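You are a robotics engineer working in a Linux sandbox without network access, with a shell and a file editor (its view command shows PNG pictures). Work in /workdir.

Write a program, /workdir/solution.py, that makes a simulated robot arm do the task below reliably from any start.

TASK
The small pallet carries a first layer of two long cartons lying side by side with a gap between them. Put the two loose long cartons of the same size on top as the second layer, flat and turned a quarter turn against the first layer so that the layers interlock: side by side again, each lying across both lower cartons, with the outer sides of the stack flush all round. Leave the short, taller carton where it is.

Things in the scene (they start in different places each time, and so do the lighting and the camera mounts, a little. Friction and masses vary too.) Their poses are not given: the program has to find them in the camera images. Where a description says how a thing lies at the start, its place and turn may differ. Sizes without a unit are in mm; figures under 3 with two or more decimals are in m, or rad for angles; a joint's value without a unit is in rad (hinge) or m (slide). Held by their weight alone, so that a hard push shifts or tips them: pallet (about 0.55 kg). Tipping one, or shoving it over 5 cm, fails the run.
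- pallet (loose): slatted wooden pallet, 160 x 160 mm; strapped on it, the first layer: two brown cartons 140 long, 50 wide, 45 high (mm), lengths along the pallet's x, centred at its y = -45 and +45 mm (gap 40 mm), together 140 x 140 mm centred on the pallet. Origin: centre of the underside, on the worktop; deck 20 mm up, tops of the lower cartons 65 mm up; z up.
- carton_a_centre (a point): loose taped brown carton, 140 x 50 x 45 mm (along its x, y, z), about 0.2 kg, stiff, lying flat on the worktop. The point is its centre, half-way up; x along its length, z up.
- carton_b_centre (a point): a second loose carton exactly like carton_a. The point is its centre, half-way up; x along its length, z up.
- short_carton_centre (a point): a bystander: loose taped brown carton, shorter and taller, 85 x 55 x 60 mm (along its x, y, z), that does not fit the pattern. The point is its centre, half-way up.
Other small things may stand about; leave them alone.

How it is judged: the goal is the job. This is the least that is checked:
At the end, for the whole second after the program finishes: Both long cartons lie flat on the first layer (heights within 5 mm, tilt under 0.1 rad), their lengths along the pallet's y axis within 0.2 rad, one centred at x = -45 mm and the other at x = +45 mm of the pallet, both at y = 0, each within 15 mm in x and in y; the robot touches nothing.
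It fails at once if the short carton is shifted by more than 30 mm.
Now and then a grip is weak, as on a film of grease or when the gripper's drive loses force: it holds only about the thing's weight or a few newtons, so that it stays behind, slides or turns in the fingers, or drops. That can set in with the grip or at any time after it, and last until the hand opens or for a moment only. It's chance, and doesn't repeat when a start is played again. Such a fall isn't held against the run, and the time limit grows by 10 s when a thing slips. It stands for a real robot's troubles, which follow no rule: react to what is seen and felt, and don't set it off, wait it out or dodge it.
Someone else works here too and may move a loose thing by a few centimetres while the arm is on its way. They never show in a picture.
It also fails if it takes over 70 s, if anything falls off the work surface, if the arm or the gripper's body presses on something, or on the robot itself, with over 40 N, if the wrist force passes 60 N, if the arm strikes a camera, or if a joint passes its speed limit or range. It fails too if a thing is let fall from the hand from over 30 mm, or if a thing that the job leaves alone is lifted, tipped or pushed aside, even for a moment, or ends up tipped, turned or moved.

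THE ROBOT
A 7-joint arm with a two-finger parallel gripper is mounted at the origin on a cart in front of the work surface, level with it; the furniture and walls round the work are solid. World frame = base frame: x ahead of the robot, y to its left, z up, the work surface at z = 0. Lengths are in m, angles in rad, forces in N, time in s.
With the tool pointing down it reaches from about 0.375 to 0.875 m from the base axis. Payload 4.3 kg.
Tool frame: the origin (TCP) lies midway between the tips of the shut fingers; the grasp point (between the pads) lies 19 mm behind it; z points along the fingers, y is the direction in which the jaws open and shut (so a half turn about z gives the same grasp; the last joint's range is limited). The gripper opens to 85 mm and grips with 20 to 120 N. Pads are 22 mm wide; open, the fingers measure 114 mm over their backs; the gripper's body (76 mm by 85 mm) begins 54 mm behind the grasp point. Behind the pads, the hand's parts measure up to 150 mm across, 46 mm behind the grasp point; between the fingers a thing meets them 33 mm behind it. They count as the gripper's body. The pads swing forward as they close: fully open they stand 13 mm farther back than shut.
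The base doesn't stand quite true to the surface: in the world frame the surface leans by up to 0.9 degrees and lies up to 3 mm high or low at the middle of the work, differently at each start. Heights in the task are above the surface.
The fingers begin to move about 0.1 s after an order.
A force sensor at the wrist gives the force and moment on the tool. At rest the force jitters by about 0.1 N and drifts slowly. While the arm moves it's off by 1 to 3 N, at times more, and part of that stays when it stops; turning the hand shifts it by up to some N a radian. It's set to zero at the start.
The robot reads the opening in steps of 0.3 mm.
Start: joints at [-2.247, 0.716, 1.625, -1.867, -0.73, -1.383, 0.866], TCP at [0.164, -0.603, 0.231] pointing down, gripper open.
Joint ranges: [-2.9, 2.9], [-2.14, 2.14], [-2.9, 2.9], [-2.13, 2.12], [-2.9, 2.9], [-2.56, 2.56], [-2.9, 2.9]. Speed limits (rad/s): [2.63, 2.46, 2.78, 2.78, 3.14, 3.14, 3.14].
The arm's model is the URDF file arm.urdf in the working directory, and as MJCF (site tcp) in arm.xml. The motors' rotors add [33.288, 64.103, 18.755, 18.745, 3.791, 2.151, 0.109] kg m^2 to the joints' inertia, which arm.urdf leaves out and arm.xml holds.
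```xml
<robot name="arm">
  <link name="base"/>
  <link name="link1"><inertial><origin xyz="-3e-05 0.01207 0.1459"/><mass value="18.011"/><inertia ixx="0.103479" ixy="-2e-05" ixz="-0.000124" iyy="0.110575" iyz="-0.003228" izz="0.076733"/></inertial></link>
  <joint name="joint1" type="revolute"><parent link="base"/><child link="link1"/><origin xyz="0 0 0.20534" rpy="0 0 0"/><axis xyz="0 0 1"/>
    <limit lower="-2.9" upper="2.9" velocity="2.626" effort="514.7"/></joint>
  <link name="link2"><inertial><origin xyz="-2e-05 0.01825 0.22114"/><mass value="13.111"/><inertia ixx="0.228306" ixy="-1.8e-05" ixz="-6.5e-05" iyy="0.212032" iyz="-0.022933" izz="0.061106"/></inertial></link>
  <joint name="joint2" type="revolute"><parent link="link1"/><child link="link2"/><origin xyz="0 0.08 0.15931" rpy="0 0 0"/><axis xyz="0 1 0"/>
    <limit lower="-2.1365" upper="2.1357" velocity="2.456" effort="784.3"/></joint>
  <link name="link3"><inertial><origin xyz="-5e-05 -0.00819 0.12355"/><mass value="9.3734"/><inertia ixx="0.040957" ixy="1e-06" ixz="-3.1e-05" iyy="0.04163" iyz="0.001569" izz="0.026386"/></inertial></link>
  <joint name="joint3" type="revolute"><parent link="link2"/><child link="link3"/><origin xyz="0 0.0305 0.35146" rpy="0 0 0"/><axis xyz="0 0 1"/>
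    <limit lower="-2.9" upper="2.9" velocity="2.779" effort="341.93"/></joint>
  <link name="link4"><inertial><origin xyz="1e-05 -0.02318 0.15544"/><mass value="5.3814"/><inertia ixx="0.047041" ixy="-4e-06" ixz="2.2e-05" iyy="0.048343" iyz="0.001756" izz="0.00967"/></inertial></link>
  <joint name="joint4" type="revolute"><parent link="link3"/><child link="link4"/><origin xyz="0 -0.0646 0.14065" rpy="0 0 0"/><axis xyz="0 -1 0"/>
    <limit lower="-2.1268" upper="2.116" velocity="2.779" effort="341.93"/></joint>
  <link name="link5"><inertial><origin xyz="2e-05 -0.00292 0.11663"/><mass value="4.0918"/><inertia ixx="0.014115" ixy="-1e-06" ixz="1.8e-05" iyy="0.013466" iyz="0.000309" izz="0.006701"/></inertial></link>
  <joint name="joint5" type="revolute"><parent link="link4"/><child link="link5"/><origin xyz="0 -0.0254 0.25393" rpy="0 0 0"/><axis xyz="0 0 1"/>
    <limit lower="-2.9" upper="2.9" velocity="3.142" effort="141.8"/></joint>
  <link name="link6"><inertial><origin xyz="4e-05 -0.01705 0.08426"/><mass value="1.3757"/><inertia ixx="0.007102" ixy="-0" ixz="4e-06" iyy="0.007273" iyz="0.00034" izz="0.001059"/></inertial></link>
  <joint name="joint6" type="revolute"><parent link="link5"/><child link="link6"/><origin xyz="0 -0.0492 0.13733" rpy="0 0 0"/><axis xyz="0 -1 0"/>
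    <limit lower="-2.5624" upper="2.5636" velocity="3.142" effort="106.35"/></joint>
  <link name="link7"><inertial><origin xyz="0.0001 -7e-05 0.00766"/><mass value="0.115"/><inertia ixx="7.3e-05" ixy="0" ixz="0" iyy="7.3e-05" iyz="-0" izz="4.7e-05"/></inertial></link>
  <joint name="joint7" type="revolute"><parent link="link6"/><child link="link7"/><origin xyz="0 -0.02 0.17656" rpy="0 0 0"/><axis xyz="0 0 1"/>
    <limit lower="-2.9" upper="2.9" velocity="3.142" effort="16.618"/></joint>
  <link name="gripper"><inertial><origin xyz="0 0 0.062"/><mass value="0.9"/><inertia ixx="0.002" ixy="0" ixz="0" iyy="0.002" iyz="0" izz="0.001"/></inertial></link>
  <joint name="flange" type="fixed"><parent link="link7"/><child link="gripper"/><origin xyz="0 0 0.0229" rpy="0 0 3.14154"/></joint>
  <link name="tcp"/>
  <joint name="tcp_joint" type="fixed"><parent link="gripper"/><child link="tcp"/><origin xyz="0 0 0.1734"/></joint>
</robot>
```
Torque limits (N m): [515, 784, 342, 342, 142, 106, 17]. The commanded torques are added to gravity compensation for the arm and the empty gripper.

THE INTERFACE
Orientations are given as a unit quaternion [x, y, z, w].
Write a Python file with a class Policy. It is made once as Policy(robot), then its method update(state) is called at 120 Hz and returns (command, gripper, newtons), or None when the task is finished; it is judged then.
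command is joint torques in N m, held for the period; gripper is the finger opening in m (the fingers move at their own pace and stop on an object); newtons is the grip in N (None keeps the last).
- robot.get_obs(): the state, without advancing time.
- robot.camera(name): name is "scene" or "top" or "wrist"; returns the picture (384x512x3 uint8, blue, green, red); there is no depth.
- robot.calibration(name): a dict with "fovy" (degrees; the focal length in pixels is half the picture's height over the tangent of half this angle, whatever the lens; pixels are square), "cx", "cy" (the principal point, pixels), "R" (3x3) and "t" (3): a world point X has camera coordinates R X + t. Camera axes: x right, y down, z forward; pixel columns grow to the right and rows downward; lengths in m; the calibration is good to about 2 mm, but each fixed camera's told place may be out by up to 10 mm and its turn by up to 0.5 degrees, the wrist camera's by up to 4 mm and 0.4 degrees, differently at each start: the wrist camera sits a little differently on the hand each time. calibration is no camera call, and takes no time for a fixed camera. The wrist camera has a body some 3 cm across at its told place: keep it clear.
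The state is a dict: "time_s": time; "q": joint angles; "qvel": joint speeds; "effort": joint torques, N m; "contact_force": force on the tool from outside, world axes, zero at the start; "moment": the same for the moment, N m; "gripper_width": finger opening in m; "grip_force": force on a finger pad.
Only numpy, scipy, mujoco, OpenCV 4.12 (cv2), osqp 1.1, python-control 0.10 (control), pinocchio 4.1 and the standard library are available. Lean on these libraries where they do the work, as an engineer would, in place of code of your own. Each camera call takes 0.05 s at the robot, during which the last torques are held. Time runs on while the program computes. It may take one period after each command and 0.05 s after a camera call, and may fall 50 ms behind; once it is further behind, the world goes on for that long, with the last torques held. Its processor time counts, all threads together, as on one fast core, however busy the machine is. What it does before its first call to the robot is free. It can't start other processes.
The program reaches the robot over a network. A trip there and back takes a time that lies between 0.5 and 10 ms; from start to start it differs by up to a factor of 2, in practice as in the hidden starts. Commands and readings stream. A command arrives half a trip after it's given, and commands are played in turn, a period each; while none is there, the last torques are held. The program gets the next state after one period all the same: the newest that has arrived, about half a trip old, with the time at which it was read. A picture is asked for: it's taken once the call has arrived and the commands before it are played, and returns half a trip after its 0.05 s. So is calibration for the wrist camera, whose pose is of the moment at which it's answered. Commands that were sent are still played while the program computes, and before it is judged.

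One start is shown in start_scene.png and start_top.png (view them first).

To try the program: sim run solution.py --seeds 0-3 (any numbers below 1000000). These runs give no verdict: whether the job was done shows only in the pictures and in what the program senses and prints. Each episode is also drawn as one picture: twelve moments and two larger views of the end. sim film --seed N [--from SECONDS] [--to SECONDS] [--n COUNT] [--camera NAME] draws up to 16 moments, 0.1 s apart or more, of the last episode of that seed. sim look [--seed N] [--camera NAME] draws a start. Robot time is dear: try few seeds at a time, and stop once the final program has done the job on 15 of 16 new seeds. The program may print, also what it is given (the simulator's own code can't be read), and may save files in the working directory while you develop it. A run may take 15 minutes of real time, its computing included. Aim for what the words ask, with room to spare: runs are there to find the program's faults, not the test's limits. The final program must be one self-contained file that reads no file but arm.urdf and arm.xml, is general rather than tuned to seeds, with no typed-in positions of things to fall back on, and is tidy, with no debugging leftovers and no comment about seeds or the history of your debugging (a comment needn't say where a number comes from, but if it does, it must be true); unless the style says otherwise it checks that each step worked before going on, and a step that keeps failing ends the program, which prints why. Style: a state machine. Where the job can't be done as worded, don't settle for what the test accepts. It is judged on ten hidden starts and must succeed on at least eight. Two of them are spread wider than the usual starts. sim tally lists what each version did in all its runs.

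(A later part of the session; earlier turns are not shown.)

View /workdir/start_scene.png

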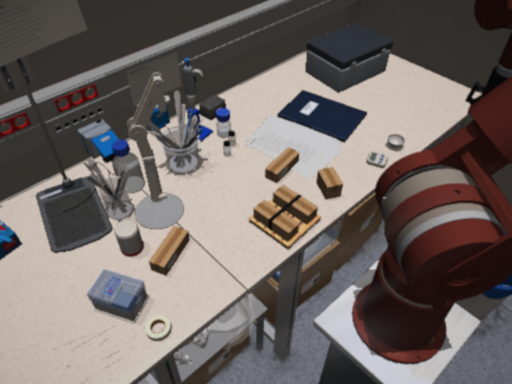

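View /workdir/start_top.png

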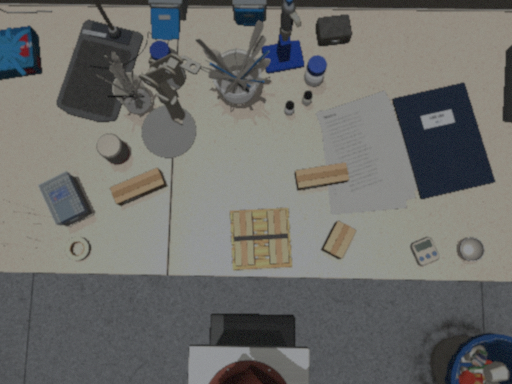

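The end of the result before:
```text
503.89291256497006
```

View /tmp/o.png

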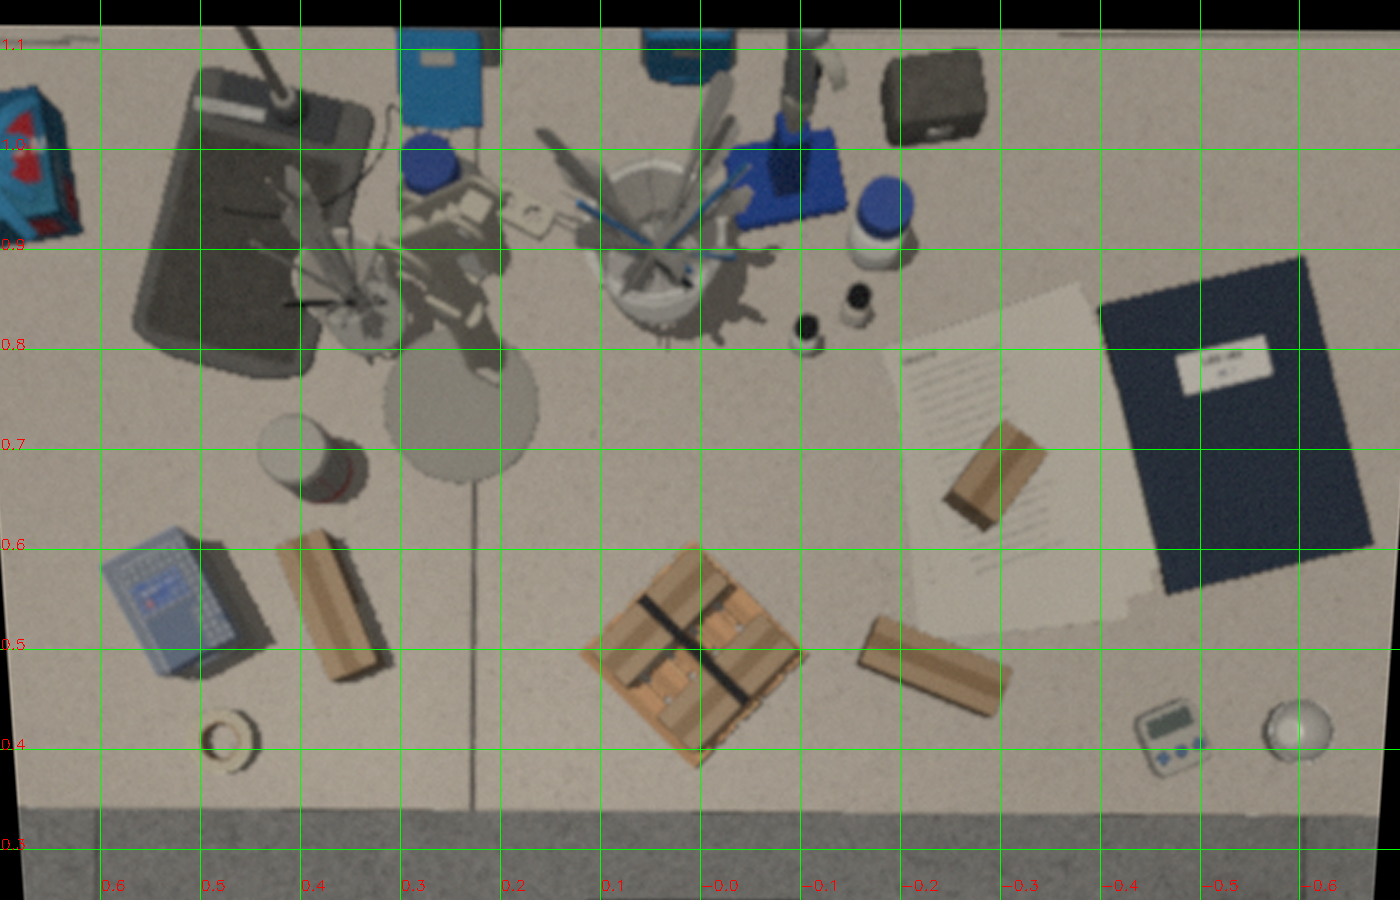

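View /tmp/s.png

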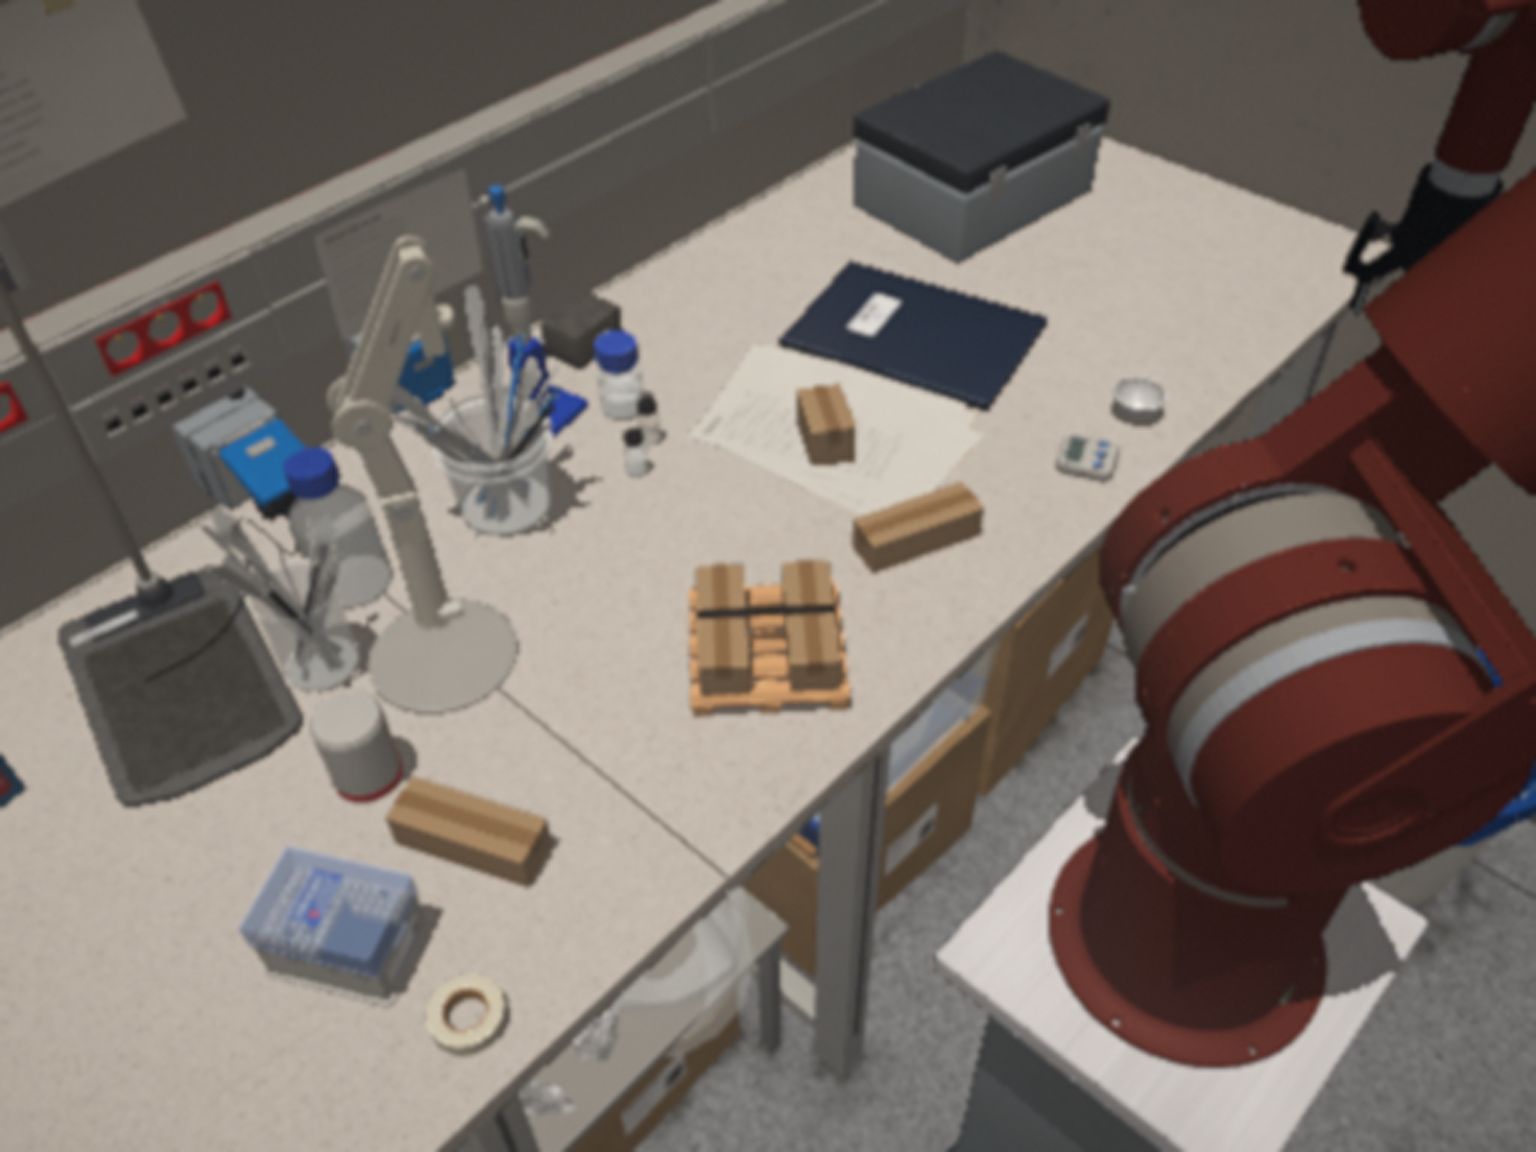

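```bash
cd /workdir; cat > dev/ik.py <<'E'
import numpy as np,mujoco,pickle
from scipy.optimize import least_squares
from scipy.spatial.transform import Rotation as Ro
np.set_printoptions(precision=2,suppress=True,linewidth=150)
m=mujoco.MjModel.from_xml_path('arm.xml');D=mujoco.MjData(m)
def fk(q):
    D.qpos[:]=q;mujoco.mj_kinematics(m,D);return D.site_xpos[0].copy(),D.site_xmat[0].reshape(3,3).copy()
for q3 in (-1.2,-.6,0,.4,.8,1.2,1.625,2.0):
  print('q3',q3)
  q=np.array([-q3*.6,.4,q3,-1.8,-q3*.4,-1,0])
  for r,z in ((.6,.01),(.8,.01),(.8,.2),(.45,.01),(.42,.01),(.40,.07),(.38,.07),(.38,.2)):
    def f(x):
        qq=np.insert(x,2,q3);p,R=fk(qq);return np.r_[p-[r,0,z],Ro.from_matrix(R@np.diag([1,-1,-1])).as_rotvec()]
    s=least_squares(f,np.delete(q,2));qq=np.insert(s.x,2,q3);fk(qq);print('  ',r,z,qq,round(s.cost,5),D.xpos[4])
d=pickle.load(open('dev/probe.pkl','rb'))
def ray(n,u,v):
    c=d[n][1];f=192/np.tan(np.radians(c['fovy'])/2);return -c['R'].T@c['t'],c['R'].T@[(u-c['cx'])/f,(v-c['cy'])/f,1]
for name,(u,v) in dict(lampfoot=(143,205),lampelbow=(120,140),lamptop=(137,85),spat=(158,98),cuprim=(166,158),bottle=(116,240)).items():
    o,r=ray('scene',u,v);print(name,[ (o+r*(z-o[2])/r[2]) for z in (0,.1,.2,.3,.4)])
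E
python dev/ik.py; python -c "
import mujoco,os
for g in ('egl','osmesa'):
    os.system(f'MUJOCO_GL={g} python -c \"import mujoco;m=mujoco.MjModel.from_xml_path(\\\\\"arm.xml\\\\\");r=mujoco.Renderer(m);print(1)\" 2>&1 | tail -1')"
```

```bash
cd /workdir; mkdir -p dev/tops; for s in $(seq 0 11); do cp pics/look_$((s+1)).png dev/tops/$s.png; done; for s in $(seq 12 47); do f=$(sim look --seed $s --camera top | cut -d' ' -f2); cp $f dev/tops/$s.png; done; python -c "
import cv2,numpy as np
I=[cv2.imread(f'dev/tops/{i}.png')[70:290,50:450] for i in range(12,48)]
cv2.imwrite('/tmp/m.png',np.vstack([np.hstack(I[k:k+4]) for k in range(0,36,4)]))
"
```

View /tmp/m.png

```text
q3 -1.2
   0.6 0.01 [ 0.52  1.45 -1.2  -1.33  1.35 -1.24 -0.75] 0.0 [0.38 0.31 0.48]
   0.8 0.01 [ 0.23  1.55 -1.2  -0.6   1.25 -1.38 -0.33] 0.0 [0.46 0.2  0.43]
   0.8 0.2 [ 0.19  1.34 -1.2  -0.47  1.14 -1.61 -0.25] 0.0 [0.44 0.17 0.53]
   0.45 0.01 [ 0.65  1.4  -1.2  -1.75  1.45 -1.18 -1.04] 0.0 [0.32 0.36 0.51]
   0.42 0.01 [ 0.67  1.39 -1.2  -1.83  1.48 -1.17 -1.1 ] 0.0 [0.32 0.36 0.51]
   0.4 0.07 [ 0.7   1.23 -1.2  -1.87  1.32 -1.13 -1.04] 0.0 [0.28 0.35 0.59]
   0.38 0.07 [ 0.72  1.22 -1.2  -1.92  1.33 -1.12 -1.08] 0.0 [0.28 0.36 0.59]
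   0.38 0.2 [ 0.81  0.87 -1.2  -1.84  0.92 -1.12 -0.74] 0.0 [0.17 0.31 0.73]
q3 -0.6
   0.6 0.01 [ 0.39  1.08 -0.6  -1.44  0.73 -0.85 -0.45] 0.0 [0.36 0.21 0.63]
   0.8 0.01 [ 0.21  1.36 -0.6  -0.69  0.63 -1.21 -0.18] 0.0 [0.45 0.16 0.51]
   0.8 0.2 [ 0.18  1.18 -0.6  -0.55  0.55 -1.5  -0.12] 0.0 [0.42 0.14 0.59]
   0.45 0.01 [ 0.47  0.94 -0.6  -1.85  0.87 -0.64 -0.67] 0.0 [0.31 0.22 0.69]
   0.42 0.01 [ 0.48  0.91 -0.6  -1.92  0.91 -0.6  -0.73] 0.0 [0.3  0.22 0.69]
   0.4 0.07 [ 0.52  0.75 -0.6  -1.98  0.71 -0.63 -0.55] 0.0 [0.24 0.2  0.75]
   0.38 0.07 [ 0.53  0.73 -0.6  -2.03  0.73 -0.6  -0.57] 0.0 [0.23 0.2  0.76]
   0.38 0.2 [ 0.6   0.42 -0.6  -1.98  0.31 -0.84 -0.17] 0.0 [0.1  0.14 0.83]
q3 0
   0.6 0.01 [ 0.08  0.83  0.   -1.67  0.   -0.64  0.08] 0.0 [0.36 0.08 0.7 ]
   0.8 0.01 [ 0.06  1.16  0.   -0.89  0.   -1.09  0.06] 0.0 [0.45 0.07 0.56]
   0.8 0.2 [ 0.06  0.99  0.   -0.73  0.   -1.41  0.06] 0.0 [0.41 0.07 0.63]
   0.45 0.01 [ 0.11  0.68  0.   -2.1  -0.   -0.36  0.11] 0.0 [0.3  0.08 0.75]
   0.42 0.01 [ 0.12  0.65  0.   -2.18 -0.   -0.31  0.12] 0.0 [0.29 0.08 0.76]
   0.4 0.07 [ 0.12  0.49  0.   -2.22 -0.   -0.43  0.12] 0.0 [0.23 0.07 0.8 ]
   0.38 0.07 [ 0.13  0.47  0.   -2.27 -0.   -0.4   0.13] 0.0 [0.22 0.07 0.8 ]
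   0.38 0.2 [ 0.13  0.2   0.   -2.15 -0.   -0.79  0.13] 0.0 [0.09 0.06 0.85]
q3 0.4
   0.6 0.01 [-0.2   0.76  0.4  -1.84 -0.47 -0.64  0.48] 0.0 [ 0.36 -0.02  0.7 ]
   0.8 0.01 [-0.12  1.07  0.4  -1.06 -0.4  -1.08  0.27] 0.0 [ 0.45 -0.    0.58]
   0.8 0.2 [-0.1   0.9   0.4  -0.89 -0.32 -1.39  0.21] 0.0 [0.41 0.01 0.65]
   0.45 0.01 [-0.23  0.6   0.4  -2.31 -0.7  -0.35  0.77] 0.0 [ 0.3  -0.02  0.76]
   0.42 0.01 [-0.25  0.58  0.4  -2.4  -0.83 -0.29  0.91] 0.0 [ 0.29 -0.02  0.76]
   0.4 0.07 [-0.21  0.41  0.4  -2.38 -0.4  -0.41  0.53] 0.0 [0.23 0.   0.81]
   0.38 0.07 [-0.2   0.39  0.4  -2.43 -0.41 -0.38  0.56] 0.0 [0.22 0.01 0.81]
   0.38 0.2 [-0.22  0.11  0.4  -2.25 -0.06 -0.79  0.22] 0.0 [0.09 0.03 0.85]
q3 0.8
   0.6 0.01 [-0.5   0.78  0.8  -1.98 -0.83 -0.75  0.81] 0.0 [ 0.36 -0.12  0.68]
   0.8 0.01 [-0.34  1.07  0.8  -1.22 -0.76 -1.15  0.49] 0.0 [ 0.45 -0.09  0.56]
   0.8 0.2 [-0.3   0.88  0.8  -1.05 -0.59 -1.42  0.38] 0.0 [ 0.41 -0.06  0.64]
   0.45 0.01 [-0.57  0.62  0.8  -2.43 -1.08 -0.49  1.15] 0.0 [ 0.31 -0.12  0.74]
   0.42 0.01 [-0.58  0.6   0.8  -2.52 -1.18 -0.45  1.26] 0.0 [ 0.3  -0.12  0.75]
   0.4 0.07 [-0.53  0.39  0.8  -2.5  -0.68 -0.45  0.86] 0.0 [ 0.23 -0.06  0.8 ]
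   0.38 0.07 [-0.53  0.36  0.8  -2.56 -0.69 -0.41  0.89] 0.0 [ 0.22 -0.05  0.81]
   0.38 0.2 [-0.56  0.04  0.8  -2.34 -0.05 -0.77  0.27] 0.0 [0.09 0.02 0.85]
q3 1.2
   0.6 0.01 [-0.76  0.92  1.2  -2.07 -1.08 -1.    1.04] 0.0 [ 0.37 -0.23  0.61]
   0.8 0.01 [-0.53  1.18  1.2  -1.34 -1.09 -1.33  0.67] 0.0 [ 0.46 -0.17  0.5 ]
   0.8 0.2 [-0.49  0.94  1.2  -1.18 -0.85 -1.53  0.54] 0.0 [ 0.42 -0.13  0.61]
   0.45 0.01 [-0.84  0.74  1.2  -2.5  -1.2  -0.74  1.33] 0.0 [ 0.32 -0.22  0.69]
   0.42 0.01 [-0.85  0.71  1.2  -2.58 -1.25 -0.69  1.41] 0.0 [ 0.31 -0.22  0.7 ]
   0.4 0.07 [-0.82  0.43  1.2  -2.6  -0.84 -0.54  1.11] 0.0 [ 0.24 -0.13  0.79]
   0.38 0.07 [-0.82  0.39  1.2  -2.65 -0.85 -0.5   1.14] 0.0 [ 0.23 -0.12  0.8 ]
   0.38 0.2 [-0.9  -0.03  1.2  -2.4   0.04 -0.75  0.27] 0.0 [0.1  0.02 0.86]
q3 1.625
   0.6 0.01 [-0.94  1.26  1.62 -2.12 -1.28 -1.46  1.18] 0.0 [ 0.38 -0.33  0.45]
   0.8 0.01 [-0.66  1.42  1.62 -1.39 -1.43 -1.65  0.75] 0.0 [ 0.46 -0.21  0.38]
   0.8 0.2 [-0.63  1.11  1.62 -1.25 -1.15 -1.76  0.68] 0.0 [ 0.45 -0.18  0.52]
   0.45 0.01 [-1.04  1.04  1.62 -2.55 -1.21 -1.16  1.44] 0.0 [ 0.33 -0.34  0.56]
   0.42 0.01 [-1.05  0.98  1.62 -2.63 -1.21 -1.09  1.5 ] 0.0 [ 0.32 -0.33  0.59]
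   0.4 0.07 [-1.06  0.58  1.62 -2.65 -0.92 -0.76  1.33] 0.0 [ 0.26 -0.23  0.74]
   0.38 0.07 [-1.06  0.53  1.62 -2.71 -0.91 -0.69  1.35] 0.0 [ 0.25 -0.21  0.76]
   0.38 0.2 [-1.76 -0.87  1.62 -2.29  1.03 -1.1  -0.76] 0.0 [0.18 0.31 0.73]
q3 2.0
   0.6 0.01 [-0.95  1.7   2.   -2.12 -1.46 -2.    1.17] 0.0 [ 0.39 -0.31  0.24]
   0.8 0.01 [-0.64  1.68  2.   -1.37 -1.77 -1.97  0.67] 0.0 [ 0.47 -0.18  0.26]
   0.8 0.2 [-0.63  1.35  2.   -1.26 -1.47 -2.04  0.71] 0.0 [ 0.48 -0.18  0.42]
   0.45 0.01 [-1.11  1.51  2.   -2.56 -1.17 -1.75  1.5 ] 0.0 [ 0.34 -0.38  0.34]
   0.42 0.01 [-1.13  1.42  2.   -2.64 -1.12 -1.64  1.56] 0.0 [ 0.33 -0.39  0.38]
   0.4 0.07 [-1.18  0.93  2.   -2.67 -0.91 -1.18  1.5 ] 0.0 [ 0.29 -0.35  0.61]
   0.38 0.07 [-1.2   0.83  2.   -2.73 -0.88 -1.05  1.51] 0.0 [ 0.28 -0.32  0.65]
   0.38 0.2 [-1.57 -0.21  2.   -2.42  0.31 -0.67  0.19] 0.0003 [0.14 0.04 0.86]
lampfoot [array([0.79, 0.21, 0.  ]), array([0.7 , 0.25, 0.1 ]), array([0.61, 0.29, 0.2 ]), array([0.53, 0.33, 0.3 ]), array([0.44, 0.37, 0.4 ])]
lampelbow [array([1.11, 0.06, 0.  ]), array([1.  , 0.12, 0.1 ]), array([0.88, 0.17, 0.2 ]), array([0.76, 0.23, 0.3 ]), array([0.64, 0.28, 0.4 ])]
lamptop [array([ 1.36, -0.2 ,  0.  ]), array([ 1.22, -0.12,  0.1 ]), array([ 1.08, -0.04,  0.2 ]), array([0.94, 0.04, 0.3 ]), array([0.8 , 0.11, 0.4 ])]
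spat [array([ 1.22, -0.2 ,  0.  ]), array([ 1.09, -0.12,  0.1 ]), array([ 0.96, -0.04,  0.2 ]), array([0.84, 0.04, 0.3 ]), array([0.71, 0.12, 0.4 ])]
cuprim [array([0.91, 0.01, 0.  ]), array([0.81, 0.07, 0.1 ]), array([0.71, 0.13, 0.2 ]), array([0.61, 0.19, 0.3 ]), array([0.51, 0.25, 0.4 ])]
bottle [array([0.73, 0.35, 0.  ]), array([0.65, 0.38, 0.1 ]), array([0.57, 0.4 , 0.2 ]), array([0.49, 0.43, 0.3 ]), array([0.41, 0.46, 0.4 ])]
AttributeError: 'NoneType' object has no attribute 'eglQueryString'
AttributeError: 'NoneType' object has no attribute 'glGetError'
```

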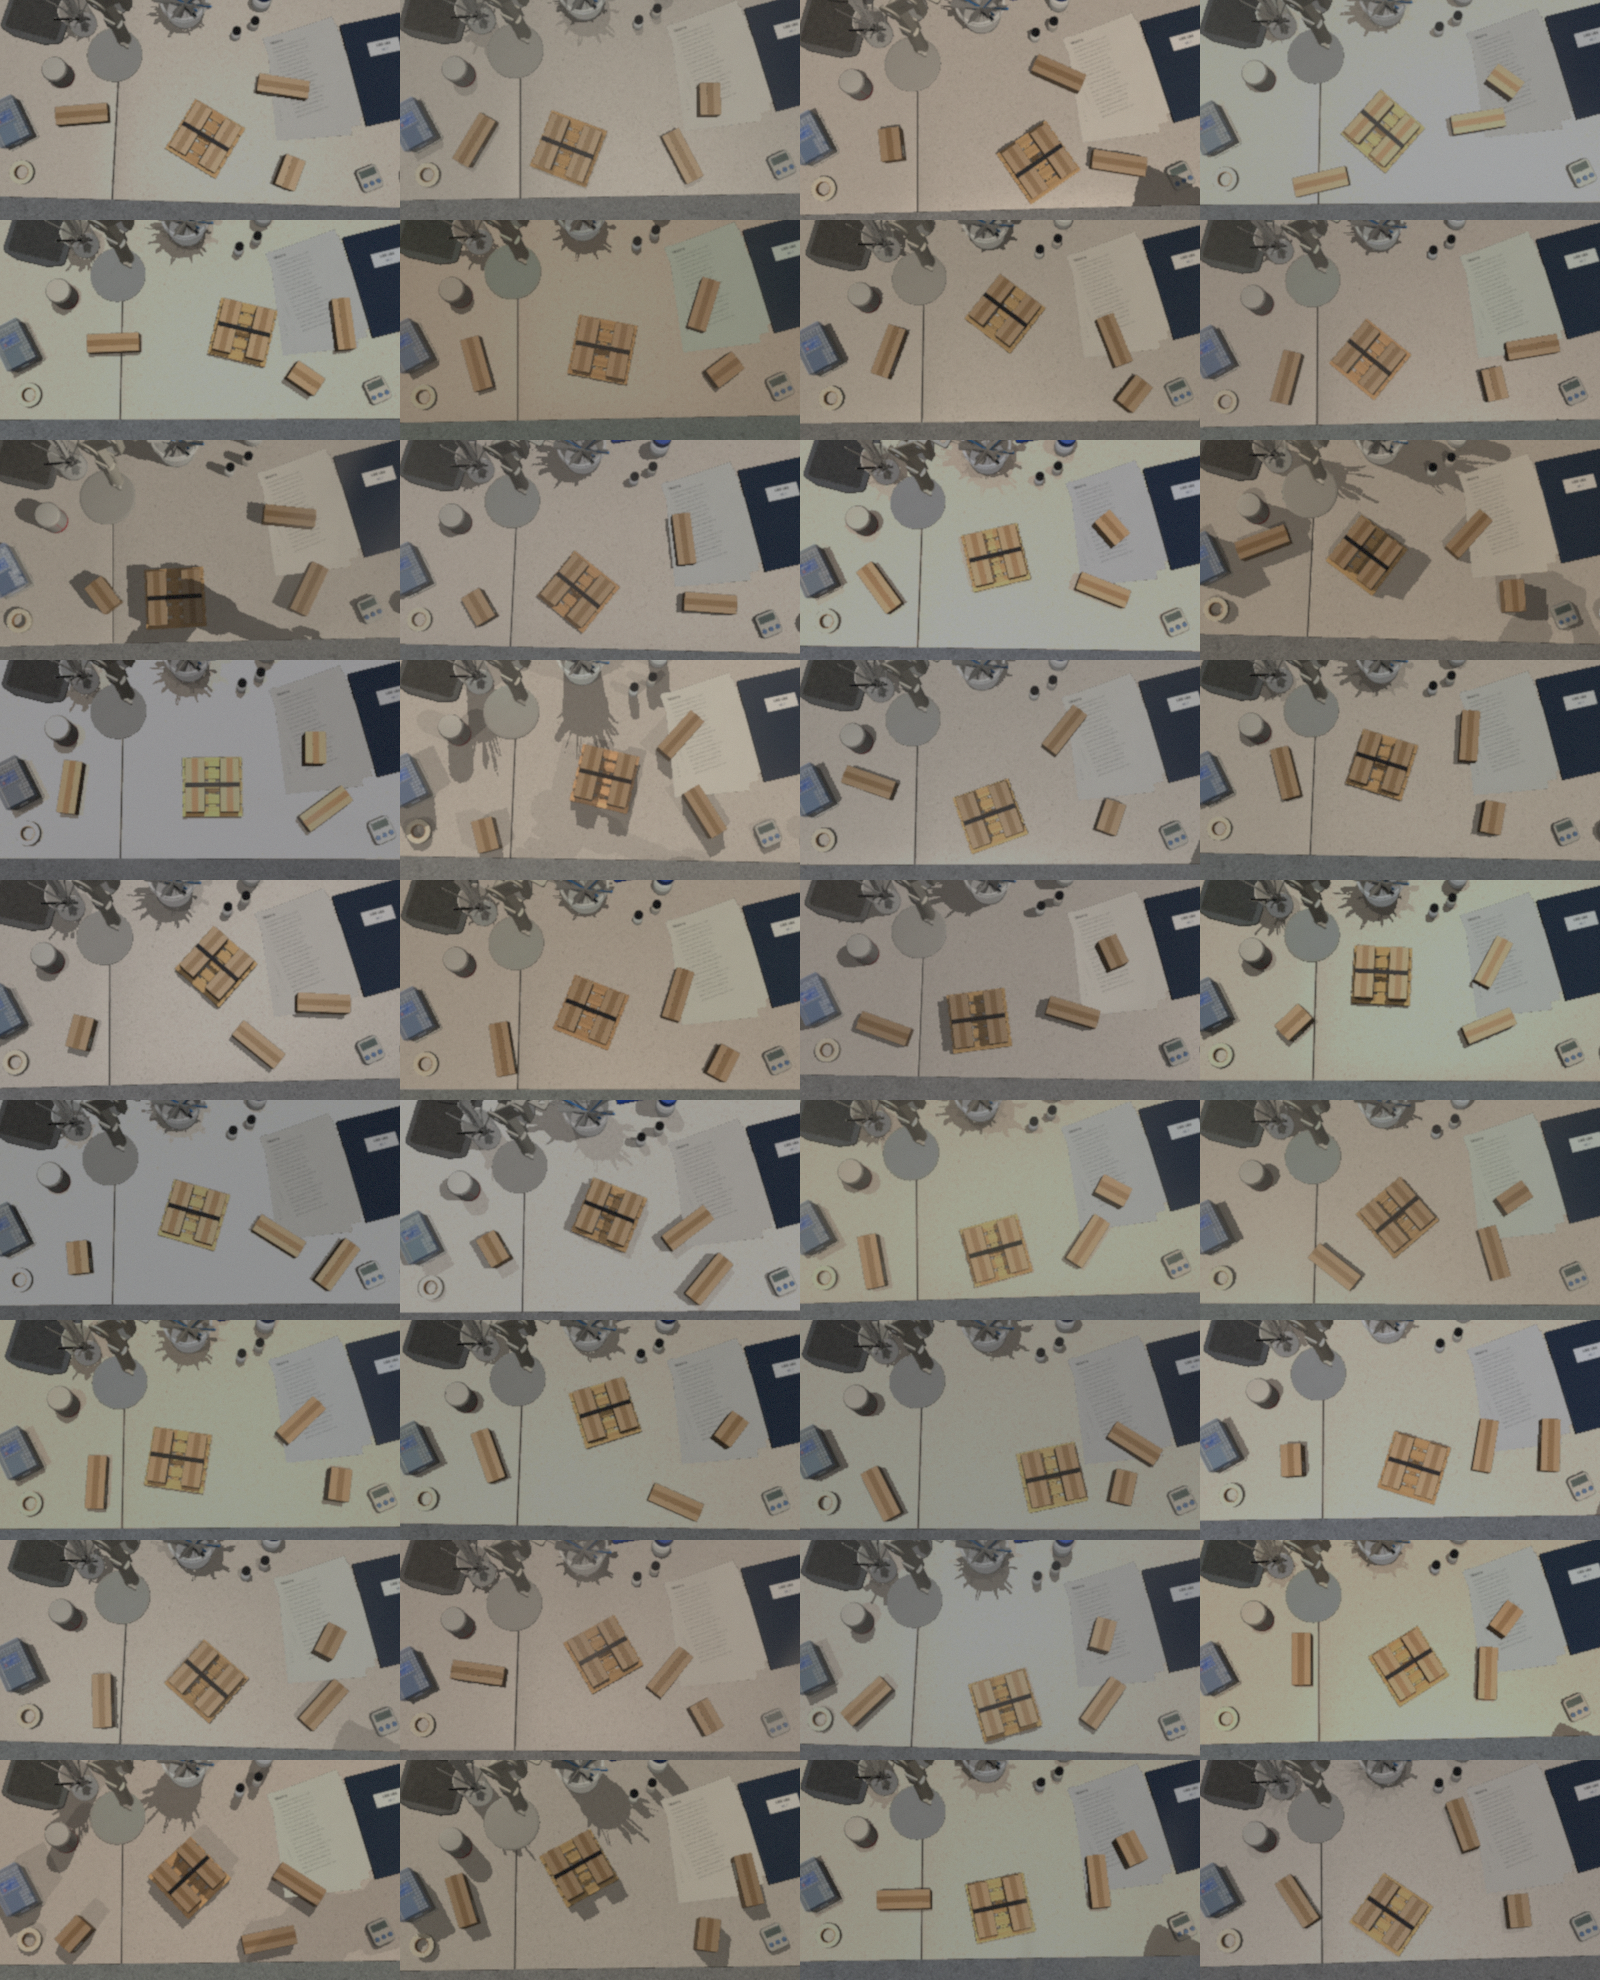

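```bash
cd /workdir; python - <<'E'
import cv2,numpy as np
out=[]
for i in range(48):
    im=cv2.imread(f'dev/tops/{i}.png').astype('f');L=np.log(cv2.GaussianBlur(im,(0,0),0.7)+4)
    b=(L[...,2]-L[...,0])[90:280,70:430]; b-=np.median(b)
    out.append(cv2.applyColorMap(np.clip((b+.1)/.9*255,0,255).astype('uint8'),cv2.COLORMAP_JET))
cv2.imwrite('/tmp/m.png',np.vstack([np.hstack(out[k:k+5]) for k in range(0,45,5)]))
E
```

View /tmp/m.png

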